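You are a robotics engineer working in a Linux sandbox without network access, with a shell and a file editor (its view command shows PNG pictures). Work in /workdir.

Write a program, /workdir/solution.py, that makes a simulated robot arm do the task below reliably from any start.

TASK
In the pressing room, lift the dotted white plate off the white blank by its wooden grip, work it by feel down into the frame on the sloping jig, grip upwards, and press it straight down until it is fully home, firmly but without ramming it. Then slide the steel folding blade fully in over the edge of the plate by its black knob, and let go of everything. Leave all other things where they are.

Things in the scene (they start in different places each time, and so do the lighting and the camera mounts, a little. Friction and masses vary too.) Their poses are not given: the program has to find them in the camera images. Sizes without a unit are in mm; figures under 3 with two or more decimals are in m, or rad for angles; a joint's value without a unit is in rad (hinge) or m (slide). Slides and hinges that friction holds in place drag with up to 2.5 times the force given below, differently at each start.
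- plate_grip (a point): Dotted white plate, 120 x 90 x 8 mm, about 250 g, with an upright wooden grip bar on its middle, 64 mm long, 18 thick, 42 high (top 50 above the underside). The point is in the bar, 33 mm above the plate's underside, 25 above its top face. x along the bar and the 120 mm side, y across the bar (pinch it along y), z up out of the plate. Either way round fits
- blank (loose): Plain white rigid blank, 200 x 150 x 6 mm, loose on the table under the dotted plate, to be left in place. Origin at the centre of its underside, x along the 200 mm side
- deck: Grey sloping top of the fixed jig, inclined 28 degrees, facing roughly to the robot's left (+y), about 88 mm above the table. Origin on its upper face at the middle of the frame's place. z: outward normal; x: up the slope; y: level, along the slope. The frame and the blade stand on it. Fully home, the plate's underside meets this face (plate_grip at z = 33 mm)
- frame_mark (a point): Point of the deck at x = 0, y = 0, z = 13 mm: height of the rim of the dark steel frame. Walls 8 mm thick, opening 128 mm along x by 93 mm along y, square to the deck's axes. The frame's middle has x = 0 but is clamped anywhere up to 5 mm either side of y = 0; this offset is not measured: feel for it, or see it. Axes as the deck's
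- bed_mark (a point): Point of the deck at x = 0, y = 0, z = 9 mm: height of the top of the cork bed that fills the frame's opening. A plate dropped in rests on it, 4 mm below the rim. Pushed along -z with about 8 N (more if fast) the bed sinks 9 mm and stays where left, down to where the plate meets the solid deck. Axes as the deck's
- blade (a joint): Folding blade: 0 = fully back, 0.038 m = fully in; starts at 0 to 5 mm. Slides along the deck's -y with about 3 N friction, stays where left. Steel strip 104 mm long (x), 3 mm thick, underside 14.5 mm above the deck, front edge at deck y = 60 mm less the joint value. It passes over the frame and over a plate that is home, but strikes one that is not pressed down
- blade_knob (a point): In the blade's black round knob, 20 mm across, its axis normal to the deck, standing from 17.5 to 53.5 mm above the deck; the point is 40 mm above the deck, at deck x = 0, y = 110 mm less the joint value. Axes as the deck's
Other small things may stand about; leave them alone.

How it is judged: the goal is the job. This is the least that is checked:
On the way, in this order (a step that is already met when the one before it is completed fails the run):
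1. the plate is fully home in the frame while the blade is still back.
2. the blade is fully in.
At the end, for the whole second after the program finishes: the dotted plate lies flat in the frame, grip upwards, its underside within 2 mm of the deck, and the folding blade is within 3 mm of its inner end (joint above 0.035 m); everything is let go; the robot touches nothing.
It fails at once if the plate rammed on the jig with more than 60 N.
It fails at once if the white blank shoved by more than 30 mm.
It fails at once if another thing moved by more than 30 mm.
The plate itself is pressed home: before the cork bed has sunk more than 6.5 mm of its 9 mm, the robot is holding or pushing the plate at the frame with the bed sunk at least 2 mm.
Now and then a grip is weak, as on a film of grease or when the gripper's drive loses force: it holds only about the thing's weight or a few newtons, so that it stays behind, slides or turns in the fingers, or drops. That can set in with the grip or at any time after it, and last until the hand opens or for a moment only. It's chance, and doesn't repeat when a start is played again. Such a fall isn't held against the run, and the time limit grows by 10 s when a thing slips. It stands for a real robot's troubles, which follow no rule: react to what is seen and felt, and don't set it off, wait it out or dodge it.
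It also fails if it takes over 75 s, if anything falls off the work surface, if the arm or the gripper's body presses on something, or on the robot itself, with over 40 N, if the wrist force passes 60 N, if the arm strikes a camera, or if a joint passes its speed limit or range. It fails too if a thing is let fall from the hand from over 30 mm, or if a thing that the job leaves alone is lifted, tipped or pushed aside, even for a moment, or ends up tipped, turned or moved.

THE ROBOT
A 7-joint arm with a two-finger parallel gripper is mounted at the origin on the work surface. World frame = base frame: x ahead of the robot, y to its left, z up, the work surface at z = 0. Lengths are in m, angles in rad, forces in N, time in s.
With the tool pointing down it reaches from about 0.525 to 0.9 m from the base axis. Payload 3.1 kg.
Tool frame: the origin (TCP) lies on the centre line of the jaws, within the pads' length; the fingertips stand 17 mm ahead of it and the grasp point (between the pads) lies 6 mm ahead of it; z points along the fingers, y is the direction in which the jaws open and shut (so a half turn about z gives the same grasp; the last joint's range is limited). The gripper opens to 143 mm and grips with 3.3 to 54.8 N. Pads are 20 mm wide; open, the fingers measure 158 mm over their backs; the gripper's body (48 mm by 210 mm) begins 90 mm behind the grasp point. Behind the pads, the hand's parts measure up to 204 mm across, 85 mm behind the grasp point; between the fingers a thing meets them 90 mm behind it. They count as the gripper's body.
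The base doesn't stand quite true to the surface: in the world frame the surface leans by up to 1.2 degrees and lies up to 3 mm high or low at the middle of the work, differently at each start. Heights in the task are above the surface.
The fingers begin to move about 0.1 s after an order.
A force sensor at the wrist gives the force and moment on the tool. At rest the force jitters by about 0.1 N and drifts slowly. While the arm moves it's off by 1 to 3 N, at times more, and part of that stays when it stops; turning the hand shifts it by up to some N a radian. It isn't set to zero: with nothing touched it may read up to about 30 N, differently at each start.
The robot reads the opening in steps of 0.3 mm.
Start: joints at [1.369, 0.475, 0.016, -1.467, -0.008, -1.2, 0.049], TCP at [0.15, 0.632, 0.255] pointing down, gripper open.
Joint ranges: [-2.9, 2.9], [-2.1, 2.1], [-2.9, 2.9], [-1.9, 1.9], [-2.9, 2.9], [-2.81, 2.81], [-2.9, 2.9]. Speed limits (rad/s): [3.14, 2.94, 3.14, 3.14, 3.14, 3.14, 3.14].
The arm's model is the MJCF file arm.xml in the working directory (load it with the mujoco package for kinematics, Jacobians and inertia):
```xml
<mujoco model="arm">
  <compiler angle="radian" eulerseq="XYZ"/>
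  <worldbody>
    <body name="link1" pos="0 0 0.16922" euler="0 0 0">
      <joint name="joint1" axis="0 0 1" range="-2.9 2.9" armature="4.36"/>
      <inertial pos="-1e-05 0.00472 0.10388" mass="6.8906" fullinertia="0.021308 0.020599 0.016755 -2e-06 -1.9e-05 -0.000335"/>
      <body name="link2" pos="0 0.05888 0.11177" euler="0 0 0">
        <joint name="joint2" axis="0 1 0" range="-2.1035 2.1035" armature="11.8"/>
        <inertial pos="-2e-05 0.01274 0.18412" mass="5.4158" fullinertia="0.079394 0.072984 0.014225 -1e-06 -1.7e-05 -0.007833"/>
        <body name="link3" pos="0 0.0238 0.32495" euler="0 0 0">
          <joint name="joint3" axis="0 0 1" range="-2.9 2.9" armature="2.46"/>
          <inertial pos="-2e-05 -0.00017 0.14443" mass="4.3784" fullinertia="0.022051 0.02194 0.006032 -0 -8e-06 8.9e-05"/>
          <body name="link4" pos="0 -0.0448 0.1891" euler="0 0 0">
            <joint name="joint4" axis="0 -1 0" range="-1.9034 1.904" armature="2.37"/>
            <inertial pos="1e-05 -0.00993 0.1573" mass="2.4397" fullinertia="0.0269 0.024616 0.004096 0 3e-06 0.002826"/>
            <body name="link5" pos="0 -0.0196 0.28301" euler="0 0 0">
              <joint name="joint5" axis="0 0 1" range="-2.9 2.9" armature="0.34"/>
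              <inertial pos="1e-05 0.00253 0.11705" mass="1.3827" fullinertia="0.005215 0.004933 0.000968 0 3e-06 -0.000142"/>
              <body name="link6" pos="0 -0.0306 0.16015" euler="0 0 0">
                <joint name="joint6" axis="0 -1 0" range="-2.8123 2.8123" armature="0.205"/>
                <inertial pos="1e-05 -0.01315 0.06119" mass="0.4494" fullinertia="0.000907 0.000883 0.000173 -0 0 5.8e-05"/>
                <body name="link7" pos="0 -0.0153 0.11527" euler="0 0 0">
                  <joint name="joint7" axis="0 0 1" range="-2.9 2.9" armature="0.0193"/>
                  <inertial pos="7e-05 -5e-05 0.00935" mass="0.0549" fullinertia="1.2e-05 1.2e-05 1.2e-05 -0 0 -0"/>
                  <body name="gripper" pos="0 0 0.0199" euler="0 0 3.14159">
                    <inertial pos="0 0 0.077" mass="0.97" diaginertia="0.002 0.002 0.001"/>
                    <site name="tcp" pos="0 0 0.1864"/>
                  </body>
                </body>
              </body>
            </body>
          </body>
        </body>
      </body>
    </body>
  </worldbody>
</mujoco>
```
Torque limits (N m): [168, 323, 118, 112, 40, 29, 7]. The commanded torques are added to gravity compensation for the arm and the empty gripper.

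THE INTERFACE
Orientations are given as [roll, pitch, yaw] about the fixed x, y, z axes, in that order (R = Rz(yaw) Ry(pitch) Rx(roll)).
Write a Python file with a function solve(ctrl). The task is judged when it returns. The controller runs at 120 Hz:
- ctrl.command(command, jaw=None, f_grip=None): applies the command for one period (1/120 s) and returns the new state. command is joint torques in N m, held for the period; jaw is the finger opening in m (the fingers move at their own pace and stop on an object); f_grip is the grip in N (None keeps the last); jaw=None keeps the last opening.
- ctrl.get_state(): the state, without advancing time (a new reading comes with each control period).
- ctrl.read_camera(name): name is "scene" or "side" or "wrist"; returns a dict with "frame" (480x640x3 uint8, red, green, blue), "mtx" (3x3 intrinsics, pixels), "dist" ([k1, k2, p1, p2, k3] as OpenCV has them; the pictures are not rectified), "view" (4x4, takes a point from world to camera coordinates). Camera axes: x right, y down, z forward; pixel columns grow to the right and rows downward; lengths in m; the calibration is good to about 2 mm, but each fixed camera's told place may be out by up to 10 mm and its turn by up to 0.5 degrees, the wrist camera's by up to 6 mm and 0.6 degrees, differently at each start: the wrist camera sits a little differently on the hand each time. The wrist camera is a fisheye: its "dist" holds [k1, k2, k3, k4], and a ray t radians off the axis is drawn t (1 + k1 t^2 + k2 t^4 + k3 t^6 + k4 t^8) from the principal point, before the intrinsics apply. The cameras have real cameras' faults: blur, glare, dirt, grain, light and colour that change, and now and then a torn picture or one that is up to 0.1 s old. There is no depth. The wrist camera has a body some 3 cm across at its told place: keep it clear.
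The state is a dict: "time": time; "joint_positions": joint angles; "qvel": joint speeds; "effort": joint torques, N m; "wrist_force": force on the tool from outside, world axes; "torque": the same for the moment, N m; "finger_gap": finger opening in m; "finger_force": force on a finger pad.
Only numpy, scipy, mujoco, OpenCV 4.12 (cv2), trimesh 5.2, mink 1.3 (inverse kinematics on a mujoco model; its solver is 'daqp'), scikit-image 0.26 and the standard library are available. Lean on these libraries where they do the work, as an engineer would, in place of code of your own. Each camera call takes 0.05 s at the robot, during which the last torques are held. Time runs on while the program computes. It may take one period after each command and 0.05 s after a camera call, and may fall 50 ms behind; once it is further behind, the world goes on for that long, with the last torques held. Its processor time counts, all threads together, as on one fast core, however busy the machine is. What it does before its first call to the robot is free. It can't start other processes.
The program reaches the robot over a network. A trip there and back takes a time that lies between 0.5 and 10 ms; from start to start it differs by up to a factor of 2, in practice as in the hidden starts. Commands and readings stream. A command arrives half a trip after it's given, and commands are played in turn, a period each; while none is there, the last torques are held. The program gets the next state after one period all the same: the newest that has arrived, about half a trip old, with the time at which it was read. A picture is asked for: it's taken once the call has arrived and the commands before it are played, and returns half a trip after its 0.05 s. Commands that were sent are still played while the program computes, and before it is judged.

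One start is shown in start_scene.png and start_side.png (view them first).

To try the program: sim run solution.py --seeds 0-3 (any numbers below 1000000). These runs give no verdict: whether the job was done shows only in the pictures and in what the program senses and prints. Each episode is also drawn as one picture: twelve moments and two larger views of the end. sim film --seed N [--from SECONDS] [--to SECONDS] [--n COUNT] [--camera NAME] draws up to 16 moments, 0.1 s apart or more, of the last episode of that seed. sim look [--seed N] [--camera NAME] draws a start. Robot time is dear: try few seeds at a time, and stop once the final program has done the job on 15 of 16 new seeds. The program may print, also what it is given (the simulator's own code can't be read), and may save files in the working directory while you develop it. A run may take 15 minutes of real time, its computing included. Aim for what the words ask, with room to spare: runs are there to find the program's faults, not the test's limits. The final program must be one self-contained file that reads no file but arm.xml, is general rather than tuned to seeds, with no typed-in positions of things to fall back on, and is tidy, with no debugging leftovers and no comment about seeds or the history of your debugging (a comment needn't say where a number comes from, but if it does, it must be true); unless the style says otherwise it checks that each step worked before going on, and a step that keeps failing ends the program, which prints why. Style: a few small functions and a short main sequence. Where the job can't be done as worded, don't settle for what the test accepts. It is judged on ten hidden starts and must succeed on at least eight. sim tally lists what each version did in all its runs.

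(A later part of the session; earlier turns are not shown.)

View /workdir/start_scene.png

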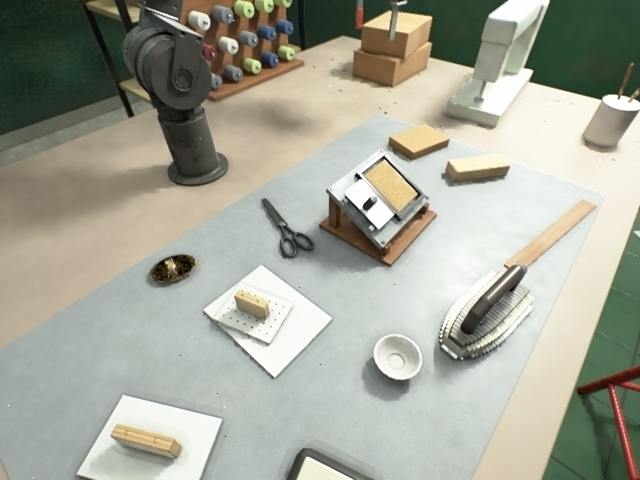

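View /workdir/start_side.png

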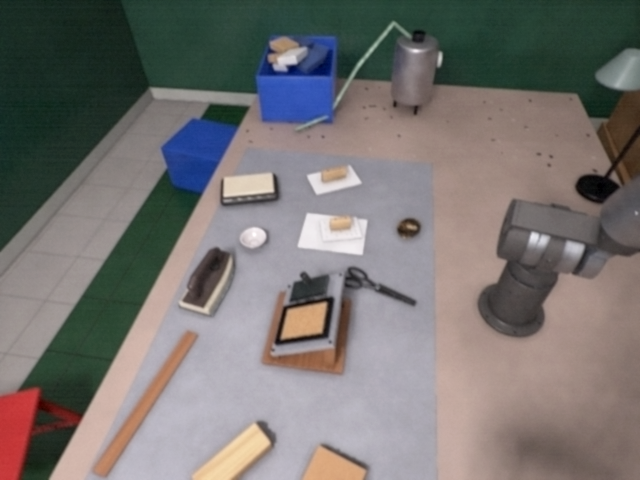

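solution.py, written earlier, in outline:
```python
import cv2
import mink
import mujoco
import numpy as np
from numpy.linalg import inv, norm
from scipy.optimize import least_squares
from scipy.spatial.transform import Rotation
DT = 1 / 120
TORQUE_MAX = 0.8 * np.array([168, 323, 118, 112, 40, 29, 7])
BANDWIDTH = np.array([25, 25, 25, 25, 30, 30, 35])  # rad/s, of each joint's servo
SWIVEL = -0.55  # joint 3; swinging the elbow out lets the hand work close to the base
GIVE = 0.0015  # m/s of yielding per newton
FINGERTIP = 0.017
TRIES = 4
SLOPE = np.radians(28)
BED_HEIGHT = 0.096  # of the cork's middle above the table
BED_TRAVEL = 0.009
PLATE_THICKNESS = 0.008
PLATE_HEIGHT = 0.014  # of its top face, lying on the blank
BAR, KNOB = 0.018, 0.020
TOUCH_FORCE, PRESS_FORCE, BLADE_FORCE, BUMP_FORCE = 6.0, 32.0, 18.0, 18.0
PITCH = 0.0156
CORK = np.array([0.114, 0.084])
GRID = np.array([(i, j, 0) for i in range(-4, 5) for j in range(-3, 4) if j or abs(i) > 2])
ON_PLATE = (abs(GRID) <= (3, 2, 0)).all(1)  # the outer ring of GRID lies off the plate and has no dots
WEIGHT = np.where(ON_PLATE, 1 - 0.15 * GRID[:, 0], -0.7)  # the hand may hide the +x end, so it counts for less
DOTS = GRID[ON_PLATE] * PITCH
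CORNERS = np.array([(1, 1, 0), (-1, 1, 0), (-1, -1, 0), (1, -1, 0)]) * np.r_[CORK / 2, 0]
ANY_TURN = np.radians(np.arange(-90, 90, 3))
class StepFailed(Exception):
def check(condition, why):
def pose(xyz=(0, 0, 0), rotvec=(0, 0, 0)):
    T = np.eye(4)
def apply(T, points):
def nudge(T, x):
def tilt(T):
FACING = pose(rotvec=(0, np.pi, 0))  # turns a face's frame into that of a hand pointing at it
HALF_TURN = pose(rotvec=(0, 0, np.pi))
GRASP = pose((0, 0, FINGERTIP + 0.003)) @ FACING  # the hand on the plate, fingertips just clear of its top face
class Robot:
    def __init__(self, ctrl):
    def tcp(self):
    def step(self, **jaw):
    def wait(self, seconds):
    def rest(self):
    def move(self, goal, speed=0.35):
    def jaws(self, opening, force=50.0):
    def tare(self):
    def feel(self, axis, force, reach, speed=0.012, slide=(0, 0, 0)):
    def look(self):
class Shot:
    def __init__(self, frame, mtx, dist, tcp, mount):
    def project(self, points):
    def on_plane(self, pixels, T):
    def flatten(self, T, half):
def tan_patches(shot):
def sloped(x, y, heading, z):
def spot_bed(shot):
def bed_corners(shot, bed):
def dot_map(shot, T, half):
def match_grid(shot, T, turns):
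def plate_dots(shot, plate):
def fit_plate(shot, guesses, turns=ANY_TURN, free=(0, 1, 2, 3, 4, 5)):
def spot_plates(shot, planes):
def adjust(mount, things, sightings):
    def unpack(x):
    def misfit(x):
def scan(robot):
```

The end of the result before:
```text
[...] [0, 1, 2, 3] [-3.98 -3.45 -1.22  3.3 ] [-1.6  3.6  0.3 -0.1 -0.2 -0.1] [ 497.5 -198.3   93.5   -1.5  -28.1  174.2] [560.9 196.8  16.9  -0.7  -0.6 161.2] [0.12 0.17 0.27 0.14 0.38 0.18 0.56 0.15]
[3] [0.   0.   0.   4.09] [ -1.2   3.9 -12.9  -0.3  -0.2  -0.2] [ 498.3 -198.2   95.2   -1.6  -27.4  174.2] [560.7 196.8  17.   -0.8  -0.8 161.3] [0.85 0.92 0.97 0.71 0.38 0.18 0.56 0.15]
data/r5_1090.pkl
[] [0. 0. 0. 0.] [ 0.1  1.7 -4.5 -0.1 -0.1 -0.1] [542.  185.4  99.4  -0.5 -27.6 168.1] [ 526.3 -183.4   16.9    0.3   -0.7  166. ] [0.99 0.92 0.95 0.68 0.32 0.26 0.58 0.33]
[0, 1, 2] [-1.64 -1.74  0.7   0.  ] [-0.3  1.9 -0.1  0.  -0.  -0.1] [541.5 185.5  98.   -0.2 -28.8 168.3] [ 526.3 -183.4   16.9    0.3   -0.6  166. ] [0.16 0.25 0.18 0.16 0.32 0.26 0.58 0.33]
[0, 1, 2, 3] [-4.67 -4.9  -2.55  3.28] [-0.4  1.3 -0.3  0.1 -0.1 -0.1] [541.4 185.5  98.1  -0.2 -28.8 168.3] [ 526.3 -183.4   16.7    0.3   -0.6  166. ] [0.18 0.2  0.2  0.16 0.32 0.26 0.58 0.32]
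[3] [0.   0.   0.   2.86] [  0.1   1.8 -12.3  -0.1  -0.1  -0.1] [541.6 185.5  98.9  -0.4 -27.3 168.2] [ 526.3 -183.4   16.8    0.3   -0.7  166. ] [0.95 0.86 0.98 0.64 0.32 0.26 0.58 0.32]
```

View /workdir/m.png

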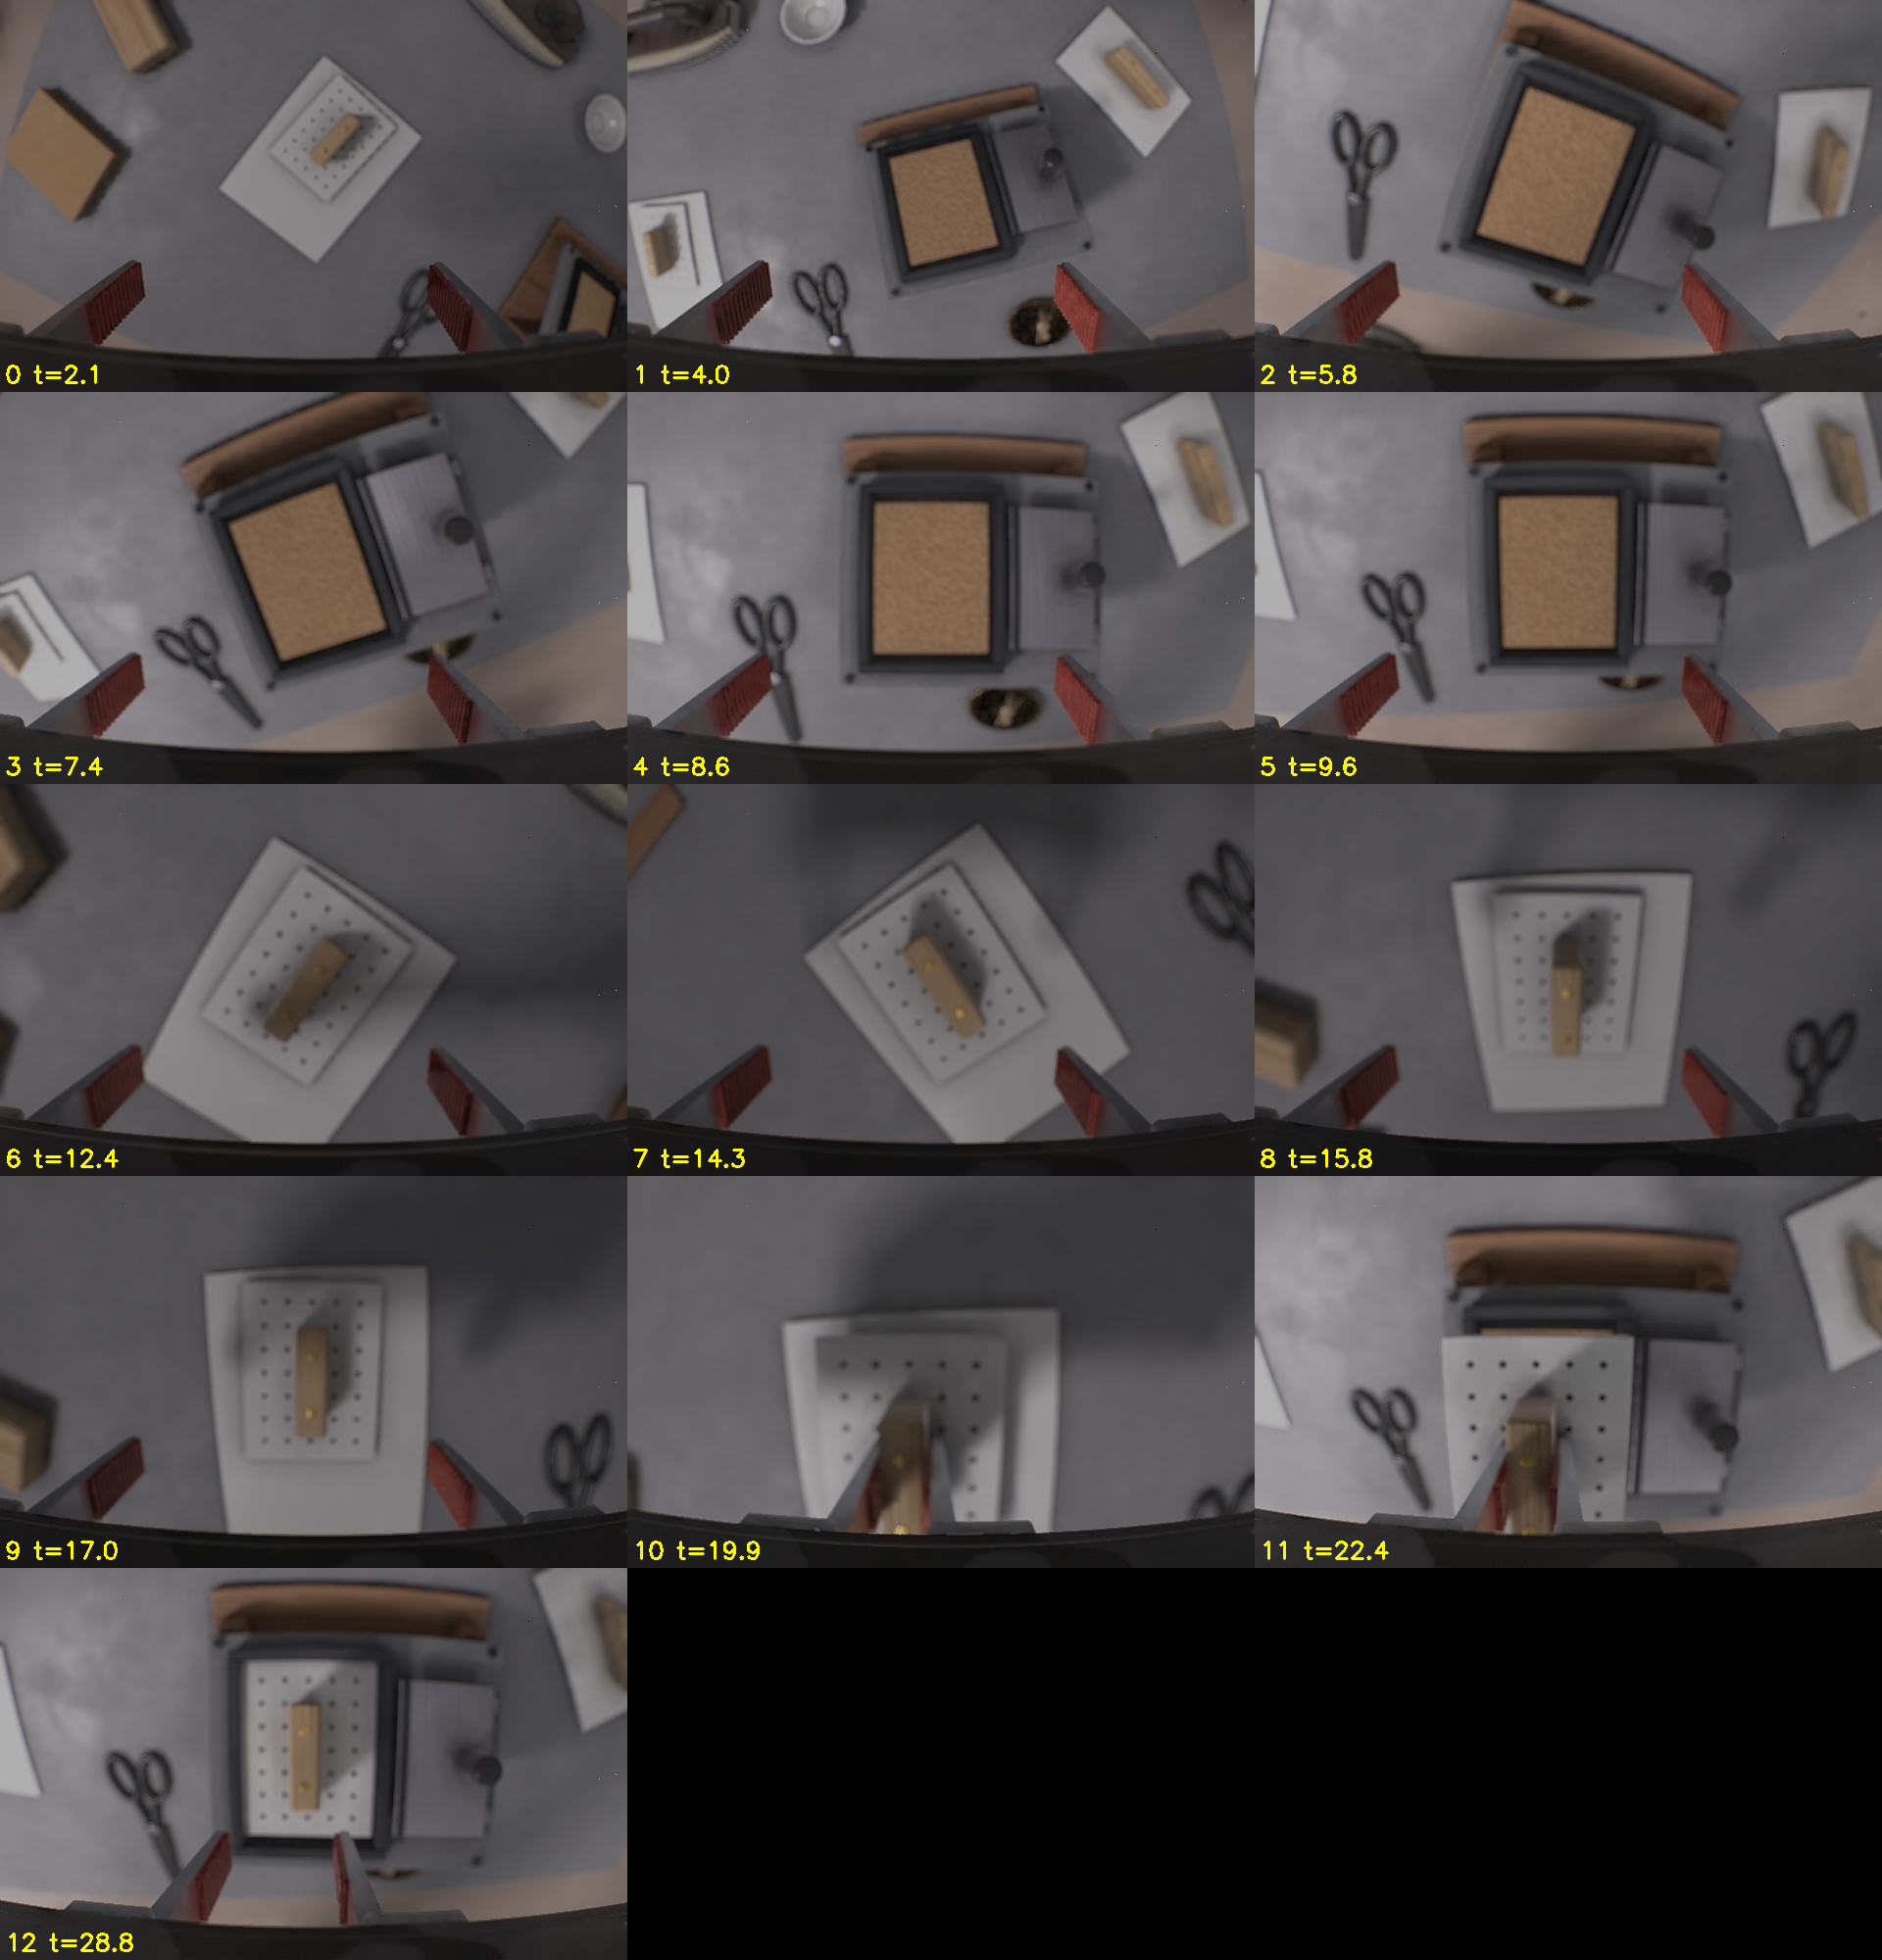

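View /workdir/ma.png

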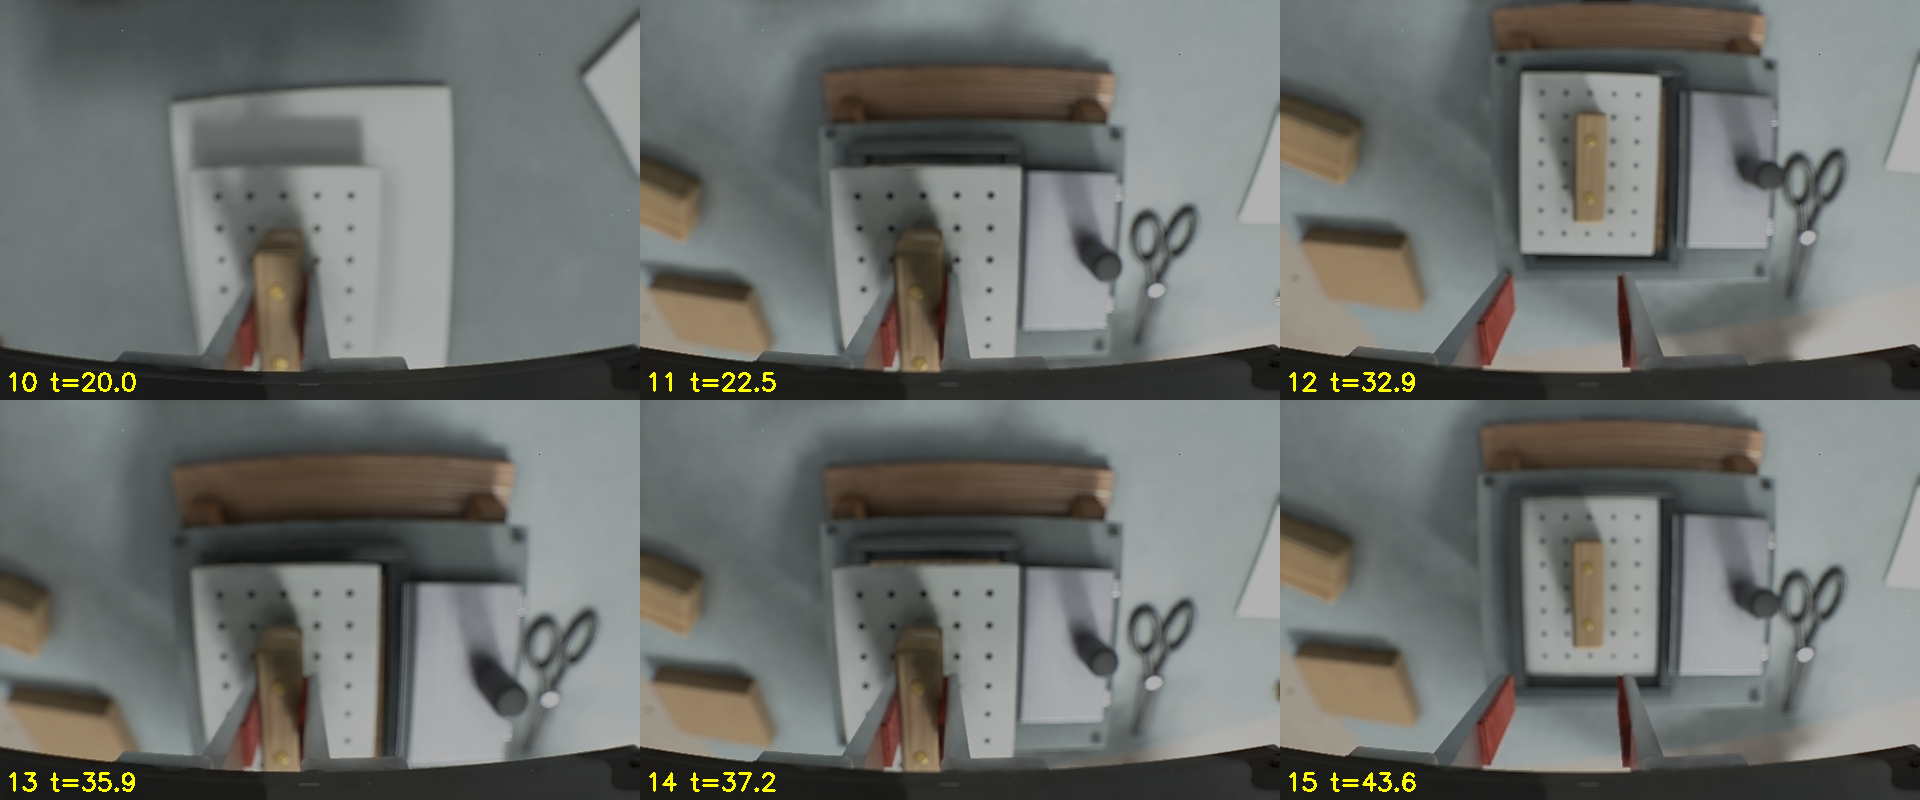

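```bash
cd /workdir; cat > t4.py <<'E'
import pickle,glob
from solution import *
np.set_printoptions(precision=2,suppress=True,linewidth=170)
ims=[]
for fn,ii in (('data/r5_1090.pkl',(1,8,10,11)),('data/r4_15050.pkl',(0,8,10,11))):
    d=pickle.load(open(fn,'rb'));row=[]
    for i in ii:
        p=d['shots'][i];s=Shot(p['frame'],p['mtx'],p['dist'],p['tcp'],d['fit'][0])
        T=d['fit'][2] if i<10 else s.tcp@inv(GRASP)
        m=dot_map(s,T,90);print(m.max())
        row.append(cv2.resize(np.clip(m/.015*255,0,255).astype('u1'),None,fx=2.5,fy=2.5))
    ims.append(np.hstack(row))
    acc={}
    for i,s,p,u in d['sight']:
        if i:
            sh=Shot(np.zeros(1),s['mtx'],s['dist'],s['tcp'],d['fit'][0]);q=sh.on_plane(u,d['fit'][2])
            for a,b in zip(p,q): acc.setdefault(tuple(np.rint(a[:2]/PITCH).astype(int)),[]).append((b-a)[:2]*1e3)
    for c in (0,1): print(np.array([[np.median(acc.get((i,j),[[np.nan]*2]),0)[c] for i in range(-3,4)] for j in range(-2,3)]))
cv2.imwrite('m.png',np.vstack(ims))
E
python t4.py
```

View /workdir/m.png

```text
0.019440286
0.03108844
0.047946885
0.082332335
[[ 0.01 -0.02 -0.    0.01  0.01  0.09  0.12]
 [-0.04  0.04  0.03 -0.16 -0.26 -0.07  0.08]
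 [ 0.13   nan   nan   nan   nan   nan -0.08]
 [ 0.01  0.05  0.03  0.    0.01 -0.01  0.05]
 [-0.04 -0.04 -0.    0.   -0.02  0.04  0.09]]
[[-0.1  -0.09 -0.04 -0.05 -0.03 -0.02 -0.12]
 [ 0.22  0.21  0.51  0.55  0.71  0.02 -0.08]
 [-0.16   nan   nan   nan   nan   nan -0.07]
 [-0.08 -0.04 -0.18 -0.13 -0.1  -0.07  0.02]
 [ 0.01  0.04 -0.07 -0.01 -0.03 -0.03  0.04]]
0.022828603
0.027849432
0.05084035
0.08201693
[[0.28 0.3  0.26 0.2  0.22 0.19 0.29]
 [0.3  0.37 0.19 0.23 0.22 0.02 0.16]
 [0.34  nan  nan  nan  nan  nan 0.35]
 [0.48 0.39 0.18 0.16 0.14 0.19 0.22]
 [0.36 0.3  0.26 0.25 0.12 0.18 0.22]]
[[ 0.12  0.19  0.14  0.17  0.15  0.08 -0.01]
 [ 0.1   0.07 -0.03  0.03  0.01 -0.04 -0.1 ]
 [-0.02   nan   nan   nan   nan   nan  0.45]
 [ 0.01  0.06  0.01 -0.36 -0.31  0.51  0.45]
 [-0.07 -0.14 -0.41 -0.32 -0.08 -0.03  0.01]]
```

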